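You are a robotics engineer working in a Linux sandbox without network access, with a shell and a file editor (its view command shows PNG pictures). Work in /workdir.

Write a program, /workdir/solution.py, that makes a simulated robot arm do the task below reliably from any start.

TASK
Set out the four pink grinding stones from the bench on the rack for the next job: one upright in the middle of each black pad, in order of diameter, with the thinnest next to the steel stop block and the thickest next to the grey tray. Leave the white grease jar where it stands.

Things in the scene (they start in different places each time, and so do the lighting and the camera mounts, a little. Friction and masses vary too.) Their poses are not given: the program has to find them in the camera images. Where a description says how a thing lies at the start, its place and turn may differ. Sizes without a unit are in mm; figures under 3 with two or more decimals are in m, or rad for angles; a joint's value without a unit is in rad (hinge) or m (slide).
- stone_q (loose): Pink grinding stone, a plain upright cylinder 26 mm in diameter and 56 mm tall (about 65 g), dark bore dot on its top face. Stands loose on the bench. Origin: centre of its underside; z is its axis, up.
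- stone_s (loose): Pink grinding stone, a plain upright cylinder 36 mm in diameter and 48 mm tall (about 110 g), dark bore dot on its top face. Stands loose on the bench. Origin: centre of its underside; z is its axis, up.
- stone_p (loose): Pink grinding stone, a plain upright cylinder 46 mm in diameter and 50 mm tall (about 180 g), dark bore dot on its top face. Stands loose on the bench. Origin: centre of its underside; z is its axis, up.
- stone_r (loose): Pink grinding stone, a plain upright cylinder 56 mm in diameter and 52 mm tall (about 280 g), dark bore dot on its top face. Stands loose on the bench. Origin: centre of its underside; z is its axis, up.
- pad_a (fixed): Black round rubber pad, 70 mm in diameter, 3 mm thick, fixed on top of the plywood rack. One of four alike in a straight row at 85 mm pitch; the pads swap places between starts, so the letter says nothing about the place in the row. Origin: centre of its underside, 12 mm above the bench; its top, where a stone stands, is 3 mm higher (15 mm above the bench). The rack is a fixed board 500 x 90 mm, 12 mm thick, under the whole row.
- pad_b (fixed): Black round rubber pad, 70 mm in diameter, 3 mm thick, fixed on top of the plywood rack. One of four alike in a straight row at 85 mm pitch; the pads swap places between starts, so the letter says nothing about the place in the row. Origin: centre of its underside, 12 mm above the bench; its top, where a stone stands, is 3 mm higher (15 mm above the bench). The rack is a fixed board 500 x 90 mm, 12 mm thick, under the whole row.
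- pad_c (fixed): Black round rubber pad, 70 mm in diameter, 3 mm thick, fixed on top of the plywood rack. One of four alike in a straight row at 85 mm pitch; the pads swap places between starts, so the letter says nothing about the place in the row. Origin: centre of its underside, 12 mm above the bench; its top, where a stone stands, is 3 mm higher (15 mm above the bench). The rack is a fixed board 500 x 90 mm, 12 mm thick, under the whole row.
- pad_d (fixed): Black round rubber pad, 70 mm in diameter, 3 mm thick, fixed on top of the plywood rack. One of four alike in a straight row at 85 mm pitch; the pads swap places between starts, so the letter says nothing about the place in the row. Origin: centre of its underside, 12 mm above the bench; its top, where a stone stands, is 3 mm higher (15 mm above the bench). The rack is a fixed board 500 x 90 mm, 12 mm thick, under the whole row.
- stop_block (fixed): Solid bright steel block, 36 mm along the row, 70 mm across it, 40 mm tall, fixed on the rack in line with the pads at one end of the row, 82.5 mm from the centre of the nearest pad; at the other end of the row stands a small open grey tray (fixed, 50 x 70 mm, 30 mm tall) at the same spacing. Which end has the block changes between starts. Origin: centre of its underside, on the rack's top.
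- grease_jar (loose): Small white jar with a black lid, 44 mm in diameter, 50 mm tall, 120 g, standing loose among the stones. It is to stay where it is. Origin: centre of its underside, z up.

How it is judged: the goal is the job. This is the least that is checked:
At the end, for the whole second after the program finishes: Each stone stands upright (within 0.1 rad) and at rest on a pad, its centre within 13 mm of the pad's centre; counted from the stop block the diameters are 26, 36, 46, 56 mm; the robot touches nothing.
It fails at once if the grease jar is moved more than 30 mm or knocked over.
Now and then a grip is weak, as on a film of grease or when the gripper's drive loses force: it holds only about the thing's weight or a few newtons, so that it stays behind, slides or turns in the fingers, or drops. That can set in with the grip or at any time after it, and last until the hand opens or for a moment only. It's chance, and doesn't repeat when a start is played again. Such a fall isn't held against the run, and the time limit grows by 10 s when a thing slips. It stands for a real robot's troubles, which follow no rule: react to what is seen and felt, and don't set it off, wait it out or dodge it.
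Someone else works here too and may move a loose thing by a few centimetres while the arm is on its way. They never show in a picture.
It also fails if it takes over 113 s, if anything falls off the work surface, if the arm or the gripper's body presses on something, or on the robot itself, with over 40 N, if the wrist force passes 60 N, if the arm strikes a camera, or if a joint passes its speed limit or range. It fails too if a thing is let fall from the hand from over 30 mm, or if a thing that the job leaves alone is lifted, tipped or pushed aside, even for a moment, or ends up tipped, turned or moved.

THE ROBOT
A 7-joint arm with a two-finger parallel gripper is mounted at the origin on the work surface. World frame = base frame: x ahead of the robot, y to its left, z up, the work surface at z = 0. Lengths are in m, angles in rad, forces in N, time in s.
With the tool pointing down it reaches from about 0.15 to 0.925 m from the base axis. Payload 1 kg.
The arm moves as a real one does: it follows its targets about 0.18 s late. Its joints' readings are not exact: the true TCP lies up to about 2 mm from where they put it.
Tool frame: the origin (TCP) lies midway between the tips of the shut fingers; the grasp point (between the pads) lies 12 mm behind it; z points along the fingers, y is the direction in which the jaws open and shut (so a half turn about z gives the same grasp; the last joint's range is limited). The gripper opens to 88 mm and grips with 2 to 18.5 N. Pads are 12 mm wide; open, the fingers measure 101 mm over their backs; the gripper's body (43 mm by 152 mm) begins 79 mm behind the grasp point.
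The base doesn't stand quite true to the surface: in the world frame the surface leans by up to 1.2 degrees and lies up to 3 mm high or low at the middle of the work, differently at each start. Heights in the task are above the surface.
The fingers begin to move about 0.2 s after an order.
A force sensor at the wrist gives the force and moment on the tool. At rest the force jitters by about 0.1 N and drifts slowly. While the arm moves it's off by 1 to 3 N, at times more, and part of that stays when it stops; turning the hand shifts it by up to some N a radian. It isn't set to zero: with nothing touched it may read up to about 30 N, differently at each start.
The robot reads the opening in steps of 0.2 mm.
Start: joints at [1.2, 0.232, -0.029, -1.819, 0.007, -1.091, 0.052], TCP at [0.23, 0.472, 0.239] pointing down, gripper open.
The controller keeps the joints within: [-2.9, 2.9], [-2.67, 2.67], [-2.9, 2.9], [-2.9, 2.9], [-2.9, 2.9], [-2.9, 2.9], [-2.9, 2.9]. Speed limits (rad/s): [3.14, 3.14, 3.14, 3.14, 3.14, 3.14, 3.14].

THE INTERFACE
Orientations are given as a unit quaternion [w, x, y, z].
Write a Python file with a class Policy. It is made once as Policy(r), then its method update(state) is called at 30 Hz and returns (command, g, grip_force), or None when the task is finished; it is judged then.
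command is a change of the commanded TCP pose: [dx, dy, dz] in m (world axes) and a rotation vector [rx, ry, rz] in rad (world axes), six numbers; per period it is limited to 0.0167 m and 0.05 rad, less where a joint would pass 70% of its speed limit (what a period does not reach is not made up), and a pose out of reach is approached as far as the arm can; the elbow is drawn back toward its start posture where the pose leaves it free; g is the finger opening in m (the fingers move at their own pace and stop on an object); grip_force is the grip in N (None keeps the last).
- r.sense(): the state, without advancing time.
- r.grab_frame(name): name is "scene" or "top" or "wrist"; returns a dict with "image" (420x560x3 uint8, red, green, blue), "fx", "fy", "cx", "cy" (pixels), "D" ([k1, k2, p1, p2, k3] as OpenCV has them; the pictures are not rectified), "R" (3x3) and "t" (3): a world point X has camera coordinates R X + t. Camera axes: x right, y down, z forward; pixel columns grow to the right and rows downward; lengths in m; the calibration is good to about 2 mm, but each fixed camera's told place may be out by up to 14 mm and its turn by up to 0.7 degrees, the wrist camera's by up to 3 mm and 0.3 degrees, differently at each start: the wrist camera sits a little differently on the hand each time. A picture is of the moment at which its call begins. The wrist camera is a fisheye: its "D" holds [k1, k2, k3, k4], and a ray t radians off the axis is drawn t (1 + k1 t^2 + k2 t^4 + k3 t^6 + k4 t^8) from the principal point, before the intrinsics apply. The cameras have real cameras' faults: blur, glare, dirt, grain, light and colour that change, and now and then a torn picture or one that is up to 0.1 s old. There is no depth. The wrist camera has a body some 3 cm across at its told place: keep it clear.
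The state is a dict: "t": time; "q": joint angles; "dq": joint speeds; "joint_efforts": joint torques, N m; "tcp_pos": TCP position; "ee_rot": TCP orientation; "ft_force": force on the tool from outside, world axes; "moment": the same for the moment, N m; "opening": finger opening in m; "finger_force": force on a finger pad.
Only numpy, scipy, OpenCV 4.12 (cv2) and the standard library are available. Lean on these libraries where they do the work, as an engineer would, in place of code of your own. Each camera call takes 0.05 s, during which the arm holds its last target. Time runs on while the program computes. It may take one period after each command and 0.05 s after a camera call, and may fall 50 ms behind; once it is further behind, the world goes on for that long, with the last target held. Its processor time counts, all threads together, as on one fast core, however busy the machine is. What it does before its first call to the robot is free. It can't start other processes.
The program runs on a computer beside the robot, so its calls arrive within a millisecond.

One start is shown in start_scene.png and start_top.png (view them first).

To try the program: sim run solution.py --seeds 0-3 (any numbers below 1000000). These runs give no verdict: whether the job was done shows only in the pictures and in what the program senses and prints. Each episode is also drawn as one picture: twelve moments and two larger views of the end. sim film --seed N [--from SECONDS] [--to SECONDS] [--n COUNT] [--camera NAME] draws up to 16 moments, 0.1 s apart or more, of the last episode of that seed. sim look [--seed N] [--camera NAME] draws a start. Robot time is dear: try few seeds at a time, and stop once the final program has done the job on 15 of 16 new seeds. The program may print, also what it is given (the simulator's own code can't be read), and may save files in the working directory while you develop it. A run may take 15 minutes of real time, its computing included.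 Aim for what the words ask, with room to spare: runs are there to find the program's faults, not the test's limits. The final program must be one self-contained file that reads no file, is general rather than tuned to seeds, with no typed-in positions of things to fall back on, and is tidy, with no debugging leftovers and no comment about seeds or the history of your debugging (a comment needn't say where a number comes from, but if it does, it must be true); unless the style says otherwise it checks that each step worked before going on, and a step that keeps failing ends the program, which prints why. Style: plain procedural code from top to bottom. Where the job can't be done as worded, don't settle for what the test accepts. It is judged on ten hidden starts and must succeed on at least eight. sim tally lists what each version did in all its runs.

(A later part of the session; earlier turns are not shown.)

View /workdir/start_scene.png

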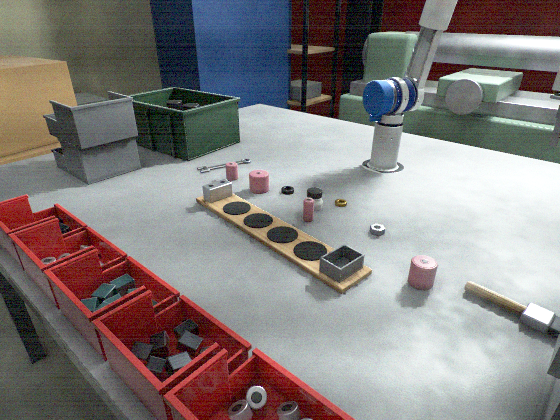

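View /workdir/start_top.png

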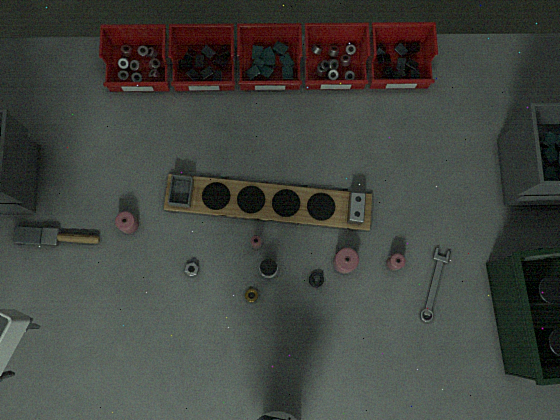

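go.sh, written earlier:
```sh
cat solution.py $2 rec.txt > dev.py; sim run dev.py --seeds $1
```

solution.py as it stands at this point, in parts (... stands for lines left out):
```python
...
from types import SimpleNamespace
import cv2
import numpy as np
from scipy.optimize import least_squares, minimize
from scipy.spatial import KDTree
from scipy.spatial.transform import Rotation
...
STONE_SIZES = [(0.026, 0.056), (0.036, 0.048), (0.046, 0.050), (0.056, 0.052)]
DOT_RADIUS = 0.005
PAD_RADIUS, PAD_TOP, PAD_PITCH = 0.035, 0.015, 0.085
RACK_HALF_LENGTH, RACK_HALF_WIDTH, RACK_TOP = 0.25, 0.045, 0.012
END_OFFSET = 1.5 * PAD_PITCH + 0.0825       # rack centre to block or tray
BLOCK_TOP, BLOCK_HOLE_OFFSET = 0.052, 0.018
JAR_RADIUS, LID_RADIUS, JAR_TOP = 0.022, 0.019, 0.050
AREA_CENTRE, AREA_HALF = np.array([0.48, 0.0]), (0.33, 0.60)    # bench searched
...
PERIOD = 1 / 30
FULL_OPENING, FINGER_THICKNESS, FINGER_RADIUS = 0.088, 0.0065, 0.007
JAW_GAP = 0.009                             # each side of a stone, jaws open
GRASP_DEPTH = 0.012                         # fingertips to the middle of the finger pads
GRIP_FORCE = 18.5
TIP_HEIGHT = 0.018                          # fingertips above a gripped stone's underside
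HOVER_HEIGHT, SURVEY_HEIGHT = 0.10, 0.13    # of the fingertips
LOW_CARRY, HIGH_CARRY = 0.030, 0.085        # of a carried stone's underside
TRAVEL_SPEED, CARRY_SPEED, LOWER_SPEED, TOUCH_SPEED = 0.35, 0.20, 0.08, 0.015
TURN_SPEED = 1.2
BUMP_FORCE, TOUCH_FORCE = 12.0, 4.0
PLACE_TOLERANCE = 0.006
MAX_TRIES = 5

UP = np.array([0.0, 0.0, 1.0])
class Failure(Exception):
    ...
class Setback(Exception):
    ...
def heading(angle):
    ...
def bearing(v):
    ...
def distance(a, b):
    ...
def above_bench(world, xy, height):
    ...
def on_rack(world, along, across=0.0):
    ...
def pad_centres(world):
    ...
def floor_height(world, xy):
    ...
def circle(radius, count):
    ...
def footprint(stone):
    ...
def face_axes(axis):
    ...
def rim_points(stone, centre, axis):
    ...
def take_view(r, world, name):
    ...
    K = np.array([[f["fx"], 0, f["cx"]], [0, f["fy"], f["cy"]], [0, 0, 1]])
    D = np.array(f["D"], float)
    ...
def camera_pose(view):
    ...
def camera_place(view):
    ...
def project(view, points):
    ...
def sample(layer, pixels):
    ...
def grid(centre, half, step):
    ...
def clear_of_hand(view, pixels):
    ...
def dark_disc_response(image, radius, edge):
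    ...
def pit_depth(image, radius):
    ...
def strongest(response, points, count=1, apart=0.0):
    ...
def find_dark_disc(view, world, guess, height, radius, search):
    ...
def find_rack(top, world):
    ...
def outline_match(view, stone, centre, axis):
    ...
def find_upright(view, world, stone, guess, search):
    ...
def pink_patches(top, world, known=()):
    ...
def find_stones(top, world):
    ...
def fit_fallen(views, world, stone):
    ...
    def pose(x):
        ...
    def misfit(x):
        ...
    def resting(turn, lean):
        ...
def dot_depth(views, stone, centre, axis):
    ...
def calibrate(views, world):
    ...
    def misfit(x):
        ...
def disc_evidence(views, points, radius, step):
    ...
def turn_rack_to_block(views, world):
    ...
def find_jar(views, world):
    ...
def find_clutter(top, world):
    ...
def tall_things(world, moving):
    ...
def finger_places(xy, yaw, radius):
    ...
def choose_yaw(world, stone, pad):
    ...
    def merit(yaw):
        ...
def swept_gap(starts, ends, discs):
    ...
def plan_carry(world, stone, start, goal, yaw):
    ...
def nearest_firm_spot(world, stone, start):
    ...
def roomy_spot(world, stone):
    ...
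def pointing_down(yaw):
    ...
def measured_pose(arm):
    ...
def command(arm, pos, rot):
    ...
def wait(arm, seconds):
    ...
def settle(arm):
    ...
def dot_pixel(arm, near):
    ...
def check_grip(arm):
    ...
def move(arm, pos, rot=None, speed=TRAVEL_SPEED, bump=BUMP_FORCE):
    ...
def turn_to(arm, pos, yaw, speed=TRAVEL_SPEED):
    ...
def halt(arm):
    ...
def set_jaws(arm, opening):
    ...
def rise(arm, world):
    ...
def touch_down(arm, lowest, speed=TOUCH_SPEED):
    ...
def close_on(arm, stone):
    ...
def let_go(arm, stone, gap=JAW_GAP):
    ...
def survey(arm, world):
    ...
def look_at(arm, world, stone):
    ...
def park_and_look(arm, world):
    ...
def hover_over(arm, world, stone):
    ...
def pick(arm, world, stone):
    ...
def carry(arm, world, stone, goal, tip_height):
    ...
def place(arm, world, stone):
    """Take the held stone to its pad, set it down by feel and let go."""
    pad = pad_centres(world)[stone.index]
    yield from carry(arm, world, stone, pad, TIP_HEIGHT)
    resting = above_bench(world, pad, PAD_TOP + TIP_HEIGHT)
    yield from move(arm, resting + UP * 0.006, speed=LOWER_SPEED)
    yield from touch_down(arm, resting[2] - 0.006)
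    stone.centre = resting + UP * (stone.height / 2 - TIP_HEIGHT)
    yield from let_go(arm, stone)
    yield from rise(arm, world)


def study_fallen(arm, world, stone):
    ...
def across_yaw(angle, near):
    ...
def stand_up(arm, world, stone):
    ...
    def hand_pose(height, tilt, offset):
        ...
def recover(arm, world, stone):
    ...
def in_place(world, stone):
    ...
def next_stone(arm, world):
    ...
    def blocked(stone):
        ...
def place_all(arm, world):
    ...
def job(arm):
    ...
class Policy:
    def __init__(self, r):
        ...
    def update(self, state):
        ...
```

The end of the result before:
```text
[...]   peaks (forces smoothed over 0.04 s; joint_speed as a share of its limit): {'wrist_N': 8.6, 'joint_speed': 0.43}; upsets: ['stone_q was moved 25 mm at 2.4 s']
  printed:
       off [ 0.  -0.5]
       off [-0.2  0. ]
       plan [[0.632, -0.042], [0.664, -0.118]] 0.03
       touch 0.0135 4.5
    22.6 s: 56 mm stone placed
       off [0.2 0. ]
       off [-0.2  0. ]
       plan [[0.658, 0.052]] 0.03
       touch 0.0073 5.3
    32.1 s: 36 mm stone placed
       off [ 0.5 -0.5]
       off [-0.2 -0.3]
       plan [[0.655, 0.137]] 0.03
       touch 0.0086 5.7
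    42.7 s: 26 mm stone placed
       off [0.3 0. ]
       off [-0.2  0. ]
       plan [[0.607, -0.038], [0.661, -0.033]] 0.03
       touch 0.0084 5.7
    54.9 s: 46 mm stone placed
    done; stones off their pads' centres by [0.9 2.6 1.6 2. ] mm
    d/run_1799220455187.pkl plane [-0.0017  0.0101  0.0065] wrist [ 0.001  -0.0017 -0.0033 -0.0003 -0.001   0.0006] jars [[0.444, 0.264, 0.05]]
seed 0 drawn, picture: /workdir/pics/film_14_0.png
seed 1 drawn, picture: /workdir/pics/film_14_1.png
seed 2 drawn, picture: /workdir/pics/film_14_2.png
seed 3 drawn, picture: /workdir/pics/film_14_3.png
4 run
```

```bash
cd /workdir; rm d/salv* d/probe.pkl; python3 - <<'E'
import pickle,numpy as np,cv2
np.set_printoptions(precision=4,suppress=True,linewidth=200)
log,fr,w=pickle.load(open('d/run_1799220455187.pkl','rb'))
for s in log:
    if 19.6<s['t']<21.8: print(round(s['t'],2),s['tcp_pos'],s['cmd'][2].round(4),s['ft_force'].round(1),round(s['opening'],4),round(s['finger_force'],1))
ims=[cv2.imdecode(f['image'],1)[190:290,230:340,::-1] for f in fr if f['name']=='wrist' and 15<f['time']<23]
ims=[cv2.resize(i,None,fx=2,fy=2,interpolation=cv2.INTER_CUBIC) for i in ims[-16:]]
cv2.imwrite('m.png',np.vstack([np.hstack(ims[i:i+8]) for i in range(0,16,8)]))
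E
```

View /workdir/m.png

View /workdir/pics/film_14_3.png

```text
19.62 [ 0.6367 -0.0513  0.048 ] 0.0475 [ 2.1  0.1 -3.1] 0.0556 18.5
19.66 [ 0.6385 -0.0553  0.048 ] 0.0475 [ 2.3 -0.2 -2.5] 0.0556 18.5
19.69 [ 0.6405 -0.06    0.048 ] 0.0475 [ 2.6  0.  -2.8] 0.0556 18.5
19.77 [ 0.6462 -0.0736  0.048 ] 0.0475 [ 2.9 -2.6 -2.3] 0.0556 18.5
19.81 [ 0.6482 -0.0788  0.048 ] 0.0474 [ 4.7 -3.  -2.2] 0.0556 18.5
19.84 [ 0.6498 -0.0833  0.0479] 0.0474 [ 3.4 -1.7 -3.2] 0.0556 18.5
19.88 [ 0.6512 -0.0874  0.0478] 0.0474 [ 2.3 -0.4 -3.2] 0.0556 18.5
19.91 [ 0.6528 -0.0914  0.0477] 0.0474 [ 1.4 -0.7 -3.1] 0.0556 18.5
19.94 [ 0.6546 -0.0955  0.0477] 0.0474 [ 1.  -1.2 -2.8] 0.0556 18.5
19.98 [ 0.6565 -0.0997  0.0476] 0.0474 [ 1.2 -1.1 -2.4] 0.0556 18.5
20.01 [ 0.6583 -0.1038  0.0477] 0.0474 [ 2.1 -0.5 -3.3] 0.0556 18.5
20.04 [ 0.6599 -0.1077  0.0477] 0.0474 [ 2.1 -1.1 -3.4] 0.0556 18.5
20.07 [ 0.6612 -0.111   0.0477] 0.0474 [ 2.6 -0.9 -3.7] 0.0556 18.5
20.11 [ 0.6622 -0.1136  0.0477] 0.0474 [ 2.5 -2.  -4.1] 0.0556 18.5
20.14 [ 0.6629 -0.1154  0.0477] 0.0474 [ 2.2 -1.6 -3.8] 0.0556 18.5
20.18 [ 0.6633 -0.1165  0.0476] 0.0474 [ 2.4 -1.3 -3.9] 0.0556 18.5
20.21 [ 0.6635 -0.1171  0.0476] 0.0474 [ 2.2 -1.  -3.4] 0.0556 18.5
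20.24 [ 0.6636 -0.1173  0.0476] 0.0474 [ 2.2 -0.9 -3.5] 0.0556 18.5
20.27 [ 0.6637 -0.1173  0.0476] 0.0467 [ 2.1 -0.7 -3.3] 0.0556 18.5
20.31 [ 0.6639 -0.1172  0.0476] 0.0451 [ 1.9 -0.7 -3.4] 0.0556 18.5
20.39 [ 0.6641 -0.117   0.0477] 0.0429 [ 2.1 -0.9 -3.4] 0.0556 18.5
20.43 [ 0.6642 -0.117   0.0476] 0.0407 [ 2.1 -0.8 -3.3] 0.0556 18.5
20.46 [ 0.6641 -0.117   0.0474] 0.0391 [ 2.4 -0.8 -3.2] 0.0556 18.5
20.49 [ 0.6643 -0.1171  0.0469] 0.0384 [ 1.9 -0.9 -2.6] 0.0556 18.5
20.52 [ 0.6647 -0.1172  0.0462] 0.0384 [ 2.4 -0.7 -2.7] 0.0556 18.5
20.56 [ 0.6651 -0.1173  0.0451] 0.0384 [ 2.8 -0.8 -2.9] 0.0556 18.5
20.59 [ 0.6653 -0.1174  0.0438] 0.0384 [ 2.6 -0.6 -3.3] 0.0556 18.5
20.62 [ 0.6655 -0.1175  0.0426] 0.0384 [ 2.5 -0.8 -3.8] 0.0556 18.5
20.66 [ 0.6654 -0.1175  0.0415] 0.0384 [ 2.4 -1.2 -3.6] 0.0556 18.5
20.69 [ 0.6652 -0.1175  0.0406] 0.0384 [ 1.9 -1.2 -3.5] 0.0556 18.5
20.73 [ 0.6649 -0.1175  0.0399] 0.0384 [ 1.4 -0.5 -0.5] 0.0556 18.5
20.76 [ 0.665  -0.1175  0.0399] 0.0384 [ 1.5 -0.5  0.5] 0.0556 18.5
20.79 [ 0.665  -0.1176  0.0399] 0.0379 [ 1.2 -0.4  0.7] 0.0556 18.5
20.82 [ 0.6651 -0.1176  0.0399] 0.0374 [ 0.7 -0.1  1.3] 0.0556 18.5
20.86 [ 0.6651 -0.1176  0.0399] 0.0369 [ 0.4 -0.2  2.4] 0.0556 18.5
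20.89 [ 0.6651 -0.1176  0.0399] 0.0364 [-0.   0.1  3.9] 0.0556 18.5
20.93 [ 0.6651 -0.1176  0.0399] 0.0399 [-0.2  0.3  5.2] 0.0556 18.5
20.96 [ 0.6651 -0.1176  0.0398] 0.0399 [-1.3  0.6  6.8] 0.0556 18.5
20.99 [ 0.6651 -0.1176  0.0398] 0.0399 [-1.7  0.7  7.8] 0.0556 18.5
21.02 [ 0.6651 -0.1176  0.0398] 0.0399 [-2.   0.8  8.1] 0.0556 18.5
21.06 [ 0.6651 -0.1176  0.0398] 0.0399 [-1.5  0.4  7. ] 0.0556 18.5
21.09 [ 0.6651 -0.1176  0.0398] 0.0399 [-0.9 -0.2  5.6] 0.0556 18.5
21.12 [ 0.6651 -0.1176  0.0399] 0.0399 [-0.2  0.   5.2] 0.0556 18.5
21.16 [ 0.665  -0.1176  0.0398] 0.0399 [ 0.1 -0.1  4.9] 0.0556 18.5
21.19 [ 0.665  -0.1175  0.0399] 0.0399 [0.4 0.  4.5] 0.0556 18.5
21.23 [ 0.665  -0.1175  0.0399] 0.0399 [ 0.3 -0.1  4.4] 0.0556 18.5
21.26 [ 0.665  -0.1175  0.0399] 0.0399 [ 0.4 -0.3  4. ] 0.0556 18.5
21.29 [ 0.665  -0.1175  0.0399] 0.0399 [ 0.3 -0.5  4. ] 0.0556 18.5
21.32 [ 0.665  -0.1175  0.0399] 0.0399 [ 0.6 -0.4  4.1] 0.0556 18.5
21.36 [ 0.665  -0.1175  0.0399] 0.0399 [ 0.4 -0.3  4.2] 0.0556 18.5
21.39 [ 0.665  -0.1175  0.0399] 0.0399 [ 0.5 -0.5  4.3] 0.0556 18.5
21.43 [ 0.665  -0.1175  0.0399] 0.0399 [ 0.5 -0.5  4.2] 0.0556 18.5
21.46 [ 0.665  -0.1176  0.0397] 0.0399 [ 2.  -0.9  0.1] 0.0578 0.0
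21.49 [ 0.6653 -0.1176  0.0399] 0.0399 [ 2.6 -0.4  0.9] 0.062 0.0
21.52 [ 0.6652 -0.1175  0.0397] 0.0399 [ 2.2 -0.9 -0.2] 0.0672 0.0
21.56 [ 0.6654 -0.1174  0.0398] 0.0399 [ 2.4 -0.6  0.4] 0.0706 0.0
21.59 [ 0.6653 -0.1174  0.0397] 0.0399 [ 1.9 -0.8 -0. ] 0.0724 0.0
21.62 [ 0.6654 -0.1173  0.0398] 0.0399 [ 2.2 -0.8  0.4] 0.0731 0.0
21.66 [ 0.6654 -0.1173  0.0397] 0.0399 [ 2.  -0.9  0. ] 0.0736 0.0
21.69 [ 0.6654 -0.1173  0.0397] 0.0399 [ 2.3 -0.7  0.3] 0.0739 0.0
21.73 [ 0.6654 -0.1173  0.0397] 0.0399 [ 2.3 -0.8  0.3] 0.0739 0.0
21.76 [ 0.6655 -0.1173  0.0397] 0.0399 [ 2.3 -0.8  0.2] 0.0739 0.0
21.79 [ 0.6655 -0.1173  0.0397] 0.0399 [ 2.3 -0.8  0.2] 0.0739 0.0
```

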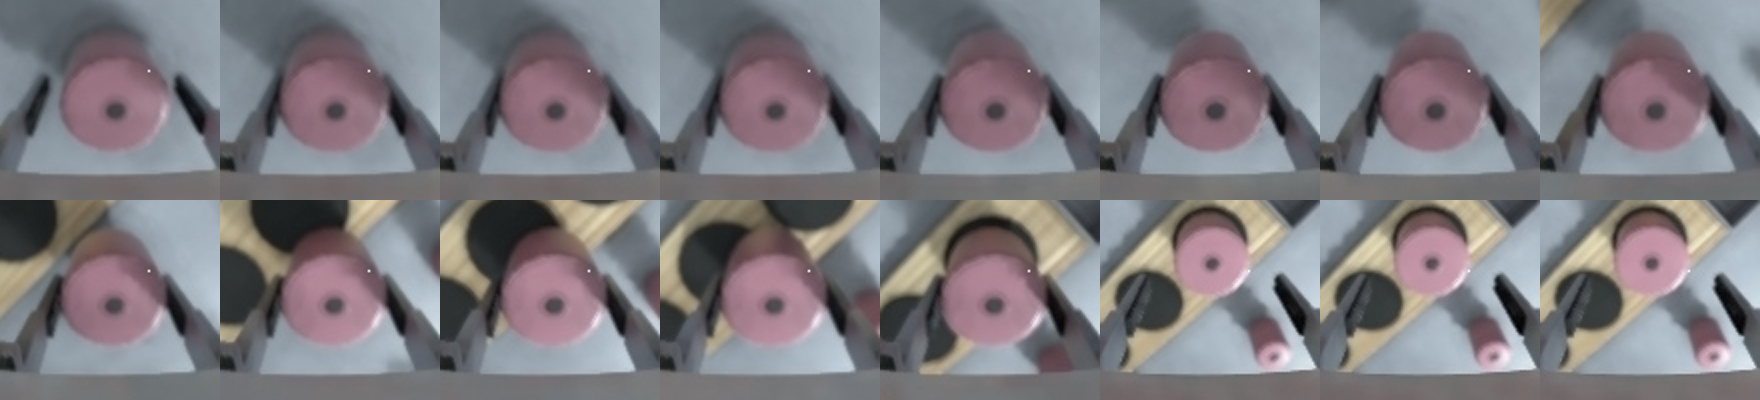

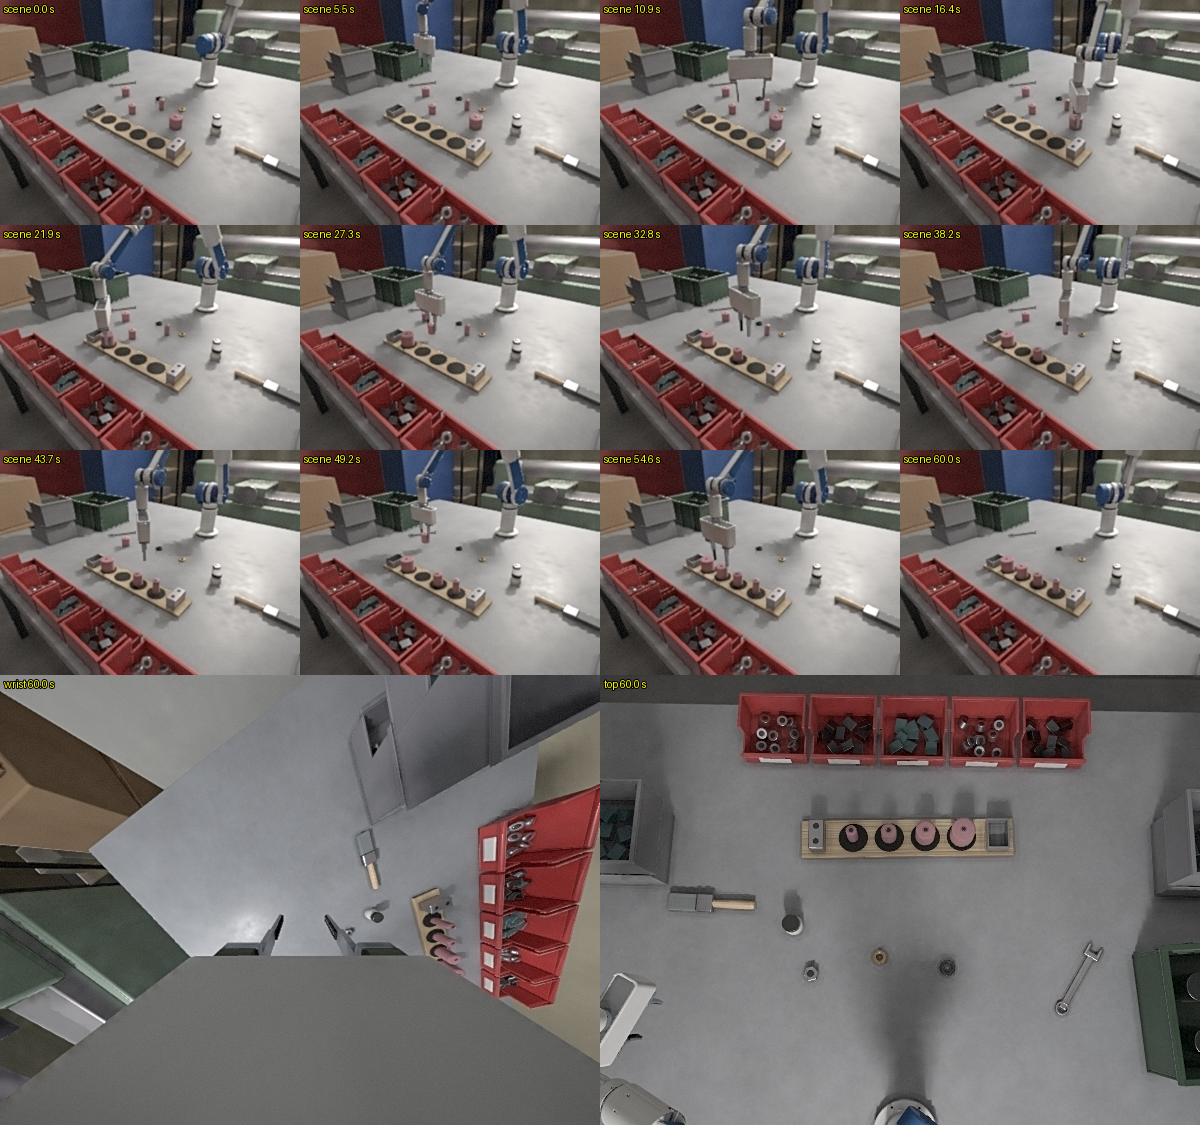

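```bash
cd /workdir; python3 - <<'E'
exec(open('ed.py').read())
rep("LOW_CARRY, HIGH_CARRY = 0.030, 0.085","LOW_CARRY, HIGH_CARRY = 0.033, 0.085")
rep("resting + UP * 0.006, speed","resting + UP * 0.008, speed")
save()
E
cat > topple.txt <<'E'


_place_all = place_all
_done = []
def place_all(arm, world):
    if _done: return
    _done.append(1)
    k = int(open('k.txt').read()) if False else int(abs(world.stones[0].centre[1]) * 100) % 4
    stone = world.stones[KS.get(round(world.rack[0], 1), k)]
    yield from hover_over(arm, world, stone); look_at(arm, world, stone)
    yield from pick(arm, world, stone)
    arm.held = None
    yield from move(arm, arm.pos + UP * 0.035)
    sgn = -1 if k % 2 else 1
    yield from move(arm, arm.pos + UP * 0.01, arm.rot * Rotation.from_euler('y', 1.0))
    yield from set_jaws(arm, 0.088)
    yield from wait(arm, 0.5)
    yield from move(arm, arm.pos + UP * 0.08)
    print(arm.state['t'], 'toppled', stone.name)
    yield from park_and_look(arm, world)
    print([(s.upright, s.centre.round(3)) for s in world.stones])
    global next_stone
    next_stone = lambda a, w: None if in_place(w, stone) else stone
    yield from _place_all(arm, world)
KS = {}
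E
sh go.sh 0-3 topple.txt
```

```text
seed 0: ran (66.09 s, 1.61 s of it while the program computed)
  peaks (forces smoothed over 0.04 s; joint_speed as a share of its limit): {'wrist_N': 24.3, 'joint_speed': 0.69}
  printed:
       off [0.5 0.3]
       off [-0.2 -0.5]
    19.8 toppled 46 mm stone
       short [ 0.02141955 -0.03062135 -0.01415707] [ 1.93987491  0.51766139 -1.05996347 -1.8027593   0.48021347 -1.02502932
     -0.32131913]
    [(True, array([ 0.472, -0.027,  0.03 ])), (True, array([ 0.482, -0.251,  0.023])), (False, array([0.395, 0.191, 0.034])), (True, array([0.346, 0.333, 0.032]))]
       fit [([0.393, 0.19, 0.028, 0.279, 0.025], np.float64(-0.72)), ([0.394, 0.188, 0.031, 1.873, 0.133], np.float64(-0.46)), ([0.394, 0.19, 0.037, 3.705, 1.172], np.float64(-0.59))]
       fit [([0.393, 0.19, 0.028, 0.283, -0.0], np.float64(-0.71)), ([0.396, 0.188, 0.031, 1.83, 0.155], np.float64(-0.41)), ([0.394, 0.19, 0.036, 3.702, 1.189], np.float64(-0.54))]
       ends [ 9.60144522e-01  2.79504018e-01 -1.27537061e-05] [0.0, np.float32(0.34166825)]
       plan [[0.313, 0.132]] 0.033
       touch 0.0049 13.1
       short [-0.00080264 -0.00175473 -0.00045797] [-0.15192501  0.47382742  0.11935602 -2.29846675  0.79912066 -0.91461682
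      0.45992258]
       touch 0.0063 6.7
       off [0.3 0.3]
       off [0.3 0. ]
       plan [[0.5, 0.138], [0.656, 0.083]] 0.033
       touch 0.0084 6.5
    61.4 s: 46 mm stone placed
    done; stones off their pads' centres by [162.3 296.6   1.8 366.8] mm
    d/run_1799220577919.pkl plane [ 0.0018 -0.0072  0.0109] wrist [ 0.0006 -0.0026 -0.0043  0.0006  0.001  -0.0004] jars [[0.489, 0.039, 0.052]]
seed 1: stopped at 29.68 s: the arm or the gripper's body pressed on something with over 40 N (arm forearm on table_c0) (29.68 s, 1.16 s of it while the program computed)
  peaks (forces smoothed over 0.04 s; joint_speed as a share of its limit): {'wrist_N': 7.66, 'joint_speed': 0.7}
  printed:
       off [-0.2 -0.3]
       off [0.3 0.3]
    20.6417 toppled 36 mm stone
       short [ 0.03721006 -0.07689533 -0.02468899] [ 0.47406653  0.05144167  0.55217223 -2.0988871   2.89988641  0.87565019
     -2.89901711]
       short [ 0.0056343  -0.00766276 -0.00594272] [ 0.10063436  0.23111794  1.14302303 -1.94649124  2.87663681  1.10105414
     -2.87986731]
    [(True, array([0.414, 0.092, 0.029])), (False, array([ 0.416, -0.033,  0.031])), (True, array([ 0.395, -0.356,  0.026])), (True, array([ 0.54 , -0.047,  0.024]))]
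       fit [([0.414, -0.035, 0.023, -0.226, 0.037], np.float64(-0.76)), ([0.415, -0.035, 0.024, 2.906, -0.036], np.float64(-0.76)), ([0.415, -0.035, 0.031, 2.875, 0.983], np.float64(-0.68))]
seed 2: ran (67.66 s, 1.76 s of it while the program computed)
  peaks (forces smoothed over 0.04 s; joint_speed as a share of its limit): {'wrist_N': 22.57, 'joint_speed': 0.68}
  printed:
       off [0.3 0. ]
       off [-0.2 -0.3]
       short [ 0.00056369  0.00152847 -0.00075629] [ 1.68704755  1.06047768 -0.91092896 -2.56250877  0.31062288  0.54277708
      1.06331908]
    20.35 toppled 36 mm stone
    [(True, array([ 0.562, -0.211,  0.024])), (False, array([0.359, 0.146, 0.03 ])), (True, array([ 0.469, -0.396,  0.019])), (True, array([0.321, 0.391, 0.029]))]
       fit [([0.357, 0.145, 0.019, -0.108, -0.009], np.float64(-0.76)), ([0.357, 0.144, 0.019, 3.036, -0.005], np.float64(-0.76)), ([0.358, 0.144, 0.031, 3.218, 1.057], np.float64(-0.64))]
       fit [([0.358, 0.144, 0.019, -0.105, 0.04], np.float64(-0.71)), ([0.358, 0.144, 0.019, 3.032, -0.018], np.float64(-0.71)), ([0.358, 0.144, 0.03, 3.156, 1.094], np.float64(-0.55))]
       ends [-0.99384325  0.10929265 -0.01818547] [np.float32(0.24943362), 0.0]
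       plan [[0.314, 0.089], [0.271, -0.206]] 0.033
       touch 0.005 12.2
       short [-0.00087694 -0.00063391 -0.00031873] [ 0.28595732  0.63165627 -0.45414696 -2.33531318 -0.56972317 -0.68949903
     -0.53097043]
       touch 0.0042 5.1
       off [-0.2 -0.3]
       off [0. 0.]
       plan [[0.486, 0.011], [0.524, 0.11]] 0.033
       touch 0.0036 11.6
    63.4 s: 36 mm stone placed
    done; stones off their pads' centres by [406.    0.7 424.4 481.6] mm
    d/run_1799220589942.pkl plane [-0.0016 -0.0029  0.0118] wrist [-0.0004  0.0014  0.0007 -0.0001  0.0009  0.0014] jars [[0.408, 0.051, 0.049]]
seed 3: ran (113.5 s, 2.7 s of it while the program computed)
  peaks (forces smoothed over 0.04 s; joint_speed as a share of its limit): {'wrist_N': 23.65, 'joint_speed': 0.68}; upsets: ['stone_q was moved 25 mm at 2.4 s']
  printed:
       off [ 0.  -0.3]
       off [-0.5  0. ]
    19.975 toppled 36 mm stone
       short [ 0.06154415 -0.11297008 -0.01243929] [-0.55039374 -0.45064572  1.42121366 -2.20348524  0.46823536 -0.8579517
     -0.27910881]
    [(True, array([0.419, 0.011, 0.026])), (False, array([ 0.482, -0.089,  0.028])), (True, array([ 0.434, -0.254,  0.021])), (True, array([0.511, 0.123, 0.025]))]
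       short [-0.00409607  0.00894316  0.00229061] [-2.2190503  -0.54502919  2.09755226 -2.15206829  0.66696897 -0.81357036
     -0.51228394]
       fit [([0.487, -0.093, 0.022, -0.15, 0.057], np.float64(-0.38)), ([0.487, -0.093, 0.018, 2.949, -0.023], np.float64(-0.38)), ([0.48, -0.091, 0.023, 3.279, 1.55], np.float64(-0.72))]
       fit [([0.481, -0.092, 0.022, 0.062, -0.05], np.float64(-0.47)), ([0.476, -0.092, 0.022, 3.294, -0.25], np.float64(-0.51)), ([0.48, -0.091, 0.022, 3.111, 1.568], np.float64(-0.71))]
       ends [-2.67384936e-03  8.17076007e-05  9.99996422e-01] [0.0, 0.0]
       plan [[0.237, -0.244]] 0.033
    37.4 s: 36 mm stone: the grip went weak
       touch 0.0049 1.0
       fit [([0.487, -0.091, 0.022, 0.003, 0.032], np.float64(-0.38)), ([0.487, -0.093, 0.018, 2.938, -0.025], np.float64(-0.37)), ([0.48, -0.09, 0.024, 3.005, 1.523], np.float64(-0.73))]
       fit [([0.475, -0.091, 0.02, -0.131, 0.076], np.float64(-0.49)), ([0.476, -0.091, 0.022, 3.101, -0.2], np.float64(-0.5)), ([0.48, -0.09, 0.023, 2.705, 1.52], np.float64(-0.69))]
       ends [-0.04603026  0.02145192  0.99870968] [0.0, 0.0]
       plan [[0.237, -0.244]] 0.033
       touch 0.0027 3.2
       short [0.02003927 0.05514967 0.03065312] [-2.89701584 -0.88789706  1.8392271  -2.49980204  1.388385   -1.36643337
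     -2.86170445]
       short [0.05763931 0.08188134 0.0697686 ] [-2.89707988 -0.80642995  1.83577822 -2.51690938  1.45442083 -1.49744526
     -2.89124686]
       short [0.0542119  0.08022519 0.07382173] [-2.89715229 -0.76217655  1.83951918 -2.51528517  1.42979511 -1.46235078
     -2.87404853]
    72.6 s: 36 mm stone: the arm didn't reach its target
       touch 0.0411 0.2
       short [0.02943118 0.02580802 0.03791922] [-2.47749191 -0.56784766  1.68735924 -2.49759646  1.39649592 -1.25634099
     -2.5084977 ]
       fit [([0.315, -0.174, 0.014, 0.709, -0.007], np.float64(-0.79)), ([0.315, -0.174, 0.016, 0.702, -0.095], np.float64(-0.77)), ([0.315, -0.172, 0.025, 3.589, 1.131], np.float64(-0.62))]
       fit [([0.315, -0.174, 0.014, 0.725, -0.007], np.float64(-0.73)), ([0.315, -0.174, 0.015, 0.719, 0.06], np.float64(-0.72)), ([0.315, -0.172, 0.026, 3.634, 0.998], np.float64(-0.56))]
       ends [ 0.7484238   0.66318234 -0.00714069] [0.0, np.float32(0.26792726)]
       plan [[0.237, -0.244]] 0.033
       touch 0.0063 18.1
       short [-2.67903605e-04 -1.31911526e-05  1.18954538e-03] [ 0.1658157   0.6525709  -0.48228226 -2.32739527 -0.54201452 -0.68483876
     -0.54999359]
       touch 0.0025 5.9
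       off [ 0.3 -0.5]
    d/run_1799220630842.pkl plane [-0.0017  0.0096  0.0061] wrist [ 0.0011 -0.002  -0.0032 -0.0002 -0.0009  0.0006] jars [[0.444, 0.264, 0.05]]
seed 0 drawn, picture: /workdir/pics/film_18_0.png
seed 1 drawn, picture: /workdir/pics/film_18_1.png
seed 2 drawn, picture: /workdir/pics/film_18_2.png
seed 3 drawn, picture: /workdir/pics/film_18_3.png
4 run
```

```bash
cd /workdir; python3 - <<'E'
import pickle,numpy as np,cv2
np.set_printoptions(precision=2,suppress=True,linewidth=200)
for n in ('1799220472379','1799220577919'):
  log,fr,w=pickle.load(open(f'd/run_{n}.pkl','rb')); print(n)
  for s in log[::30]: print(round(s['t'],1),s['tcp_pos'],s['q'])
E
sim film --seed 0 --from 30 --to 52 --n 16 --camera scene
```

```text
1799220472379
0.0 [0.23 0.47 0.24] [ 1.2   0.23 -0.03 -1.82  0.01 -1.09  0.05]
1.4 [0.32 0.32 0.14] [ 1.05  0.25 -0.22 -2.06  0.07 -0.84  0.39]
2.5 [0.33 0.2  0.13] [ 0.88  0.17 -0.28 -2.21  0.07 -0.77  0.36]
3.7 [0.33 0.06 0.13] [ 0.62  0.09 -0.36 -2.3   0.05 -0.76  0.17]
4.8 [ 0.33 -0.11  0.13] [ 0.21  0.12 -0.44 -2.27  0.08 -0.76 -0.18]
5.8 [ 0.33 -0.3   0.13] [-0.31  0.3  -0.41 -2.06  0.17 -0.81 -0.52]
7.0 [ 0.4  -0.12  0.13] [ 0.05  0.23 -0.29 -2.14  0.09 -0.79  0.39]
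8.1 [0.45 0.03 0.13] [ 0.3   0.27 -0.19 -2.07  0.07 -0.81  1.07]
9.1 [0.46 0.06 0.13] [ 0.23  0.27 -0.03 -2.06  0.01 -0.81  0.54]
10.1 [0.48 0.12 0.13] [ 0.19  0.28  0.14 -2.03 -0.05 -0.83 -0.33]
12.0 [0.46 0.13 0.12] [ 0.29  0.28  0.06 -2.06 -0.02 -0.8  -0.19]
13.1 [0.4  0.14 0.1 ] [ 0.48  0.25 -0.07 -2.18  0.03 -0.71  0.51]
14.3 [0.4  0.14 0.05] [ 0.48  0.35 -0.07 -2.22  0.04 -0.57  0.5 ]
15.4 [0.4  0.14 0.02] [ 0.47  0.41 -0.06 -2.24  0.05 -0.5   0.49]
16.7 [0.4  0.15 0.05] [ 0.48  0.36 -0.07 -2.2   0.04 -0.58  0.49]
17.8 [0.48 0.13 0.05] [ 0.37  0.45 -0.05 -2.04  0.04 -0.65  0.41]
18.9 [0.52 0.11 0.04] [ 0.3   0.51 -0.04 -1.97  0.03 -0.67  0.36]
19.9 [0.52 0.11 0.03] [ 0.29  0.52 -0.03 -1.97  0.03 -0.65  0.36]
20.9 [0.52 0.11 0.05] [ 0.29  0.48 -0.03 -1.96  0.02 -0.7   0.36]
22.1 [0.53 0.06 0.1 ] [ 0.2   0.41 -0.04 -1.93  0.02 -0.79  0.24]
23.1 [ 0.56 -0.21  0.1 ] [-0.27  0.51 -0.04 -1.78  0.02 -0.85 -0.31]
24.2 [ 0.58 -0.22  0.09] [-0.34  0.54  0.03 -1.74 -0.02 -0.86 -0.55]
25.4 [ 0.58 -0.22  0.04] [-0.33  0.61  0.03 -1.77 -0.02 -0.76 -0.55]
26.5 [ 0.58 -0.22  0.01] [-0.33  0.64  0.02 -1.78 -0.02 -0.72 -0.55]
27.8 [ 0.58 -0.22  0.04] [-0.32  0.6   0.02 -1.77 -0.01 -0.77 -0.55]
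28.9 [ 0.59 -0.08  0.05] [-0.09  0.57  0.02 -1.82 -0.01 -0.75 -0.32]
30.1 [0.61 0.1  0.05] [ 0.19  0.6   0.03 -1.76 -0.02 -0.78 -0.02]
31.2 [0.6  0.15 0.05] [ 0.27  0.6   0.03 -1.76 -0.02 -0.78  0.05]
32.3 [0.54 0.19 0.04] [ 0.39  0.54  0.01 -1.88 -0.01 -0.71  0.16]
33.3 [0.54 0.19 0.04] [ 0.4   0.55  0.   -1.88 -0.   -0.71  0.15]
34.3 [0.54 0.2  0.09] [ 0.4   0.47 -0.   -1.85 -0.   -0.81  0.15]
35.5 [0.48 0.25 0.1 ] [ 0.47  0.4   0.09 -1.94 -0.05 -0.8  -0.07]
36.5 [0.33 0.39 0.1 ] [ 0.7   0.33  0.27 -2.05 -0.12 -0.78 -0.6 ]
37.8 [0.32 0.39 0.06] [ 0.8   0.4   0.17 -2.06 -0.1  -0.69 -0.65]
38.8 [0.32 0.39 0.02] [ 0.86  0.48  0.1  -2.07 -0.08 -0.59 -0.67]
40.1 [0.32 0.39 0.05] [ 0.89  0.44  0.06 -2.05 -0.04 -0.65 -0.71]
41.3 [0.32 0.34 0.05] [ 0.86  0.39  0.02 -2.14 -0.01 -0.62 -0.8 ]
42.4 [0.31 0.16 0.05] [ 0.62  0.25 -0.07 -2.38  0.04 -0.51 -1.17]
43.6 [ 0.31 -0.    0.05] [ 0.24  0.21 -0.16 -2.46  0.08 -0.48 -1.68]
44.7 [ 0.32 -0.03  0.05] [ 0.14  0.24 -0.16 -2.42  0.08 -0.49 -1.78]
45.9 [ 0.49 -0.06  0.05] [ 0.03  0.45 -0.09 -2.06  0.07 -0.64 -1.81]
46.9 [ 0.5  -0.06  0.04] [ 0.01  0.47 -0.07 -2.04  0.06 -0.63 -1.8 ]
47.9 [ 0.5  -0.06  0.03] [-0.    0.48 -0.06 -2.05  0.05 -0.61 -1.79]
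48.9 [ 0.5  -0.06  0.1 ] [-0.    0.37 -0.06 -2.01  0.04 -0.75 -1.78]
50.1 [ 0.49 -0.14  0.1 ] [-0.08  0.4  -0.16 -1.98  0.09 -0.77 -1.57]
51.1 [ 0.47 -0.35  0.1 ] [-0.34  0.56 -0.33 -1.76  0.23 -0.86 -0.95]
52.2 [ 0.47 -0.4   0.07] [-0.47  0.61 -0.25 -1.72  0.19 -0.84 -0.75]
53.4 [ 0.47 -0.4   0.03] [-0.54  0.64 -0.16 -1.75  0.14 -0.76 -0.7 ]
54.7 [ 0.47 -0.39  0.01] [-0.58  0.66 -0.1  -1.77  0.09 -0.72 -0.67]
55.8 [ 0.47 -0.39  0.04] [-0.59  0.61 -0.07 -1.77  0.06 -0.77 -0.63]
56.9 [ 0.54 -0.26  0.04] [-0.37  0.59 -0.05 -1.8   0.04 -0.75 -0.37]
58.1 [ 0.63 -0.11  0.05] [-0.11  0.63 -0.01 -1.7   0.01 -0.8  -0.07]
59.2 [ 0.65 -0.06  0.05] [-0.05  0.65  0.   -1.67 -0.   -0.82  0.02]
60.4 [0.52 0.02 0.05] [ 0.12  0.47 -0.02 -2.    0.02 -0.67  0.15]
61.4 [0.51 0.03 0.04] [ 0.13  0.48 -0.03 -2.03  0.02 -0.63  0.16]
62.4 [0.51 0.03 0.03] [ 0.14  0.49 -0.03 -2.03  0.02 -0.63  0.16]
63.4 [0.51 0.03 0.1 ] [ 0.14  0.38 -0.04 -1.99  0.02 -0.77  0.16]
64.6 [0.43 0.16 0.14] [ 0.36  0.22  0.07 -2.09 -0.02 -0.83  0.16]
65.6 [0.26 0.42 0.22] [ 0.81  0.15  0.3  -1.96 -0.05 -1.03  0.15]
1799220577919
0.0 [0.23 0.47 0.24] [ 1.2   0.23 -0.03 -1.82  0.01 -1.09  0.05]
1.3 [0.32 0.32 0.14] [ 1.05  0.25 -0.22 -2.06  0.07 -0.84  0.39]
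2.5 [0.33 0.2  0.13] [ 0.88  0.17 -0.28 -2.21  0.07 -0.77  0.36]
3.6 [0.33 0.06 0.13] [ 0.62  0.09 -0.36 -2.3   0.05 -0.76  0.17]
4.8 [ 0.33 -0.11  0.13] [ 0.2   0.12 -0.44 -2.27  0.08 -0.76 -0.18]
5.8 [ 0.33 -0.3   0.13] [-0.31  0.31 -0.41 -2.06  0.17 -0.81 -0.52]
6.9 [ 0.45 -0.15  0.13] [-0.02  0.33 -0.29 -2.01  0.13 -0.82  0.27]
7.9 [ 0.58 -0.    0.13] [ 0.21  0.47 -0.2  -1.78  0.11 -0.91  0.95]
9.1 [0.59 0.03 0.13] [ 0.12  0.45 -0.02 -1.78  0.01 -0.91  0.55]
10.1 [0.61 0.08 0.13] [ 0.04  0.47  0.2  -1.75 -0.11 -0.94 -0.33]
12.0 [0.57 0.12 0.12] [ 0.15  0.43  0.14 -1.82 -0.08 -0.89 -0.34]
13.1 [0.44 0.2  0.1 ] [ 0.47  0.32  0.03 -2.07 -0.02 -0.75  0.24]
14.3 [0.43 0.2  0.04] [ 0.49  0.42  0.01 -2.1  -0.01 -0.62  0.23]
15.4 [0.43 0.2  0.02] [ 0.51  0.46 -0.01 -2.11  0.   -0.57  0.22]
16.6 [0.44 0.2  0.06] [ 0.54  0.38 -0.03 -2.12 -0.   -0.58  0.23]
17.6 [0.44 0.21 0.07] [ 1.14  0.66 -0.49 -2.57  0.24  0.89  0.36]
18.6 [0.44 0.2  0.07] [ 1.06  0.64 -0.39 -2.59  0.3   0.97  0.28]
19.6 [0.43 0.2  0.13] [ 1.13  0.37 -0.46 -2.56  0.39  0.71  0.07]
20.6 [0.38 0.26 0.16] [ 1.78  0.32 -1.03 -2.34  1.08  0.06 -0.73]
21.6 [0.25 0.44 0.22] [ 1.97  0.57 -1.13 -1.8   0.55 -1.04 -0.38]
22.6 [0.23 0.47 0.24] [ 1.79  0.44 -0.81 -1.72  0.35 -1.13 -0.24]
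23.8 [0.29 0.36 0.18] [ 1.53  0.35 -0.7  -1.92  0.27 -0.97 -0.03]
25.2 [0.39 0.19 0.1 ] [ 1.01  0.4  -0.58 -2.07  0.32 -0.76  0.07]
26.2 [0.46 0.18 0.1 ] [ 0.68  0.4  -0.31 -1.98  0.17 -0.78 -0.49]
27.2 [0.57 0.15 0.1 ] [ 0.32  0.49 -0.01 -1.8   0.   -0.86 -1.45]
28.4 [0.5  0.13 0.1 ] [ 0.32  0.39 -0.01 -1.97  0.   -0.79 -1.55]
29.4 [0.26 0.06 0.1 ] [ 0.43 -0.03 -0.09 -2.51 -0.01 -0.67 -1.5 ]
30.8 [0.29 0.09 0.1 ] [ 0.47  0.05 -0.07 -2.42  0.   -0.67 -0.99]
31.8 [0.38 0.18 0.1 ] [ 0.62  0.26 -0.12 -2.17  0.05 -0.72  0.09]
32.8 [0.39 0.19 0.09] [ 0.62  0.3  -0.11 -2.16  0.05 -0.69  0.19]
33.8 [0.39 0.19 0.02] [ 0.59  0.43 -0.08 -2.2   0.07 -0.52  0.17]
34.8 [0.39 0.19 0.02] [ 0.58  0.44 -0.07 -2.2   0.07 -0.51  0.18]
35.8 [0.36 0.17 0.05] [ 0.59  0.32 -0.09 -2.27  0.05 -0.55  0.17]
36.8 [0.31 0.13 0.05] [ 0.61  0.25 -0.13 -2.39  0.07 -0.5   0.25]
37.8 [0.31 0.13 0.05] [ 0.79  0.29 -0.33 -2.36  0.19 -0.51  1.16]
38.8 [0.31 0.13 0.04] [ 0.77  0.31 -0.31 -2.36  0.2  -0.49  1.46]
39.8 [0.31 0.13 0.02] [ 0.69  0.34 -0.23 -2.39  0.19 -0.43  1.47]
40.8 [0.31 0.13 0.01] [ 0.65  0.35 -0.19 -2.4   0.17 -0.4   1.5 ]
41.8 [0.31 0.13 0.01] [ 1.32  0.6  -0.59 -2.35 -0.2  -0.48  2.15]
42.8 [0.32 0.12 0.02] [ 1.52  0.81 -0.64 -2.29 -0.34 -0.63  2.44]
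43.8 [0.32 0.12 0.04] [ 1.49  0.71 -0.61 -2.3  -0.42 -0.69  2.47]
44.8 [0.31 0.13 0.04] [ 0.44  0.27 -0.07 -2.38  0.3  -0.53  1.28]
45.8 [0.31 0.14 0.04] [-0.15  0.47  0.12 -2.3   0.8  -0.92  0.46]
46.8 [0.31 0.14 0.03] [-0.19  0.53  0.14 -2.29  0.82 -0.92  0.41]
47.8 [0.31 0.14 0.02] [-0.2   0.55  0.15 -2.29  0.83 -0.9   0.4 ]
48.8 [0.31 0.14 0.08] [-0.18  0.41  0.14 -2.29  0.78 -1.01  0.51]
49.8 [0.31 0.14 0.1 ] [-0.11  0.32  0.14 -2.25  0.67 -1.05  0.51]
50.8 [0.31 0.13 0.1 ] [ 0.2   0.13  0.2  -2.32  0.16 -0.8   0.28]
51.9 [0.32 0.13 0.09] [ 0.37  0.12  0.13 -2.39 -0.02 -0.64  0.26]
53.1 [0.31 0.13 0.04] [ 0.44  0.26  0.05 -2.42 -0.03 -0.47  0.26]
54.4 [0.31 0.13 0.02] [ 0.49  0.3   0.   -2.42 -0.   -0.43  0.23]
55.5 [0.34 0.14 0.06] [ 0.49  0.26 -0.03 -2.34  0.02 -0.55  0.18]
56.7 [0.5  0.14 0.05] [ 0.35  0.46 -0.02 -2.    0.01 -0.68  0.06]
57.8 [0.59 0.11 0.05] [ 0.24  0.56 -0.   -1.81  0.   -0.77 -0.03]
58.9 [0.66 0.08 0.05] [ 0.16  0.66  0.02 -1.64 -0.02 -0.85 -0.08]
59.9 [0.66 0.08 0.04] [ 0.16  0.67  0.02 -1.64 -0.02 -0.83 -0.07]
60.9 [0.66 0.08 0.05] [ 0.16  0.66  0.03 -1.64 -0.02 -0.85 -0.07]
62.1 [0.64 0.1  0.11] [ 0.18  0.56  0.03 -1.65 -0.02 -0.93 -0.08]
63.1 [0.43 0.29 0.17] [ 0.53  0.27  0.14 -1.93 -0.05 -0.95 -0.02]
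64.1 [0.24 0.46 0.23] [ 0.92  0.19  0.26 -1.87 -0.06 -1.08  0.11]
picture: /workdir/pics/part_1_0.png
```

View /workdir/pics/part_1_0.png

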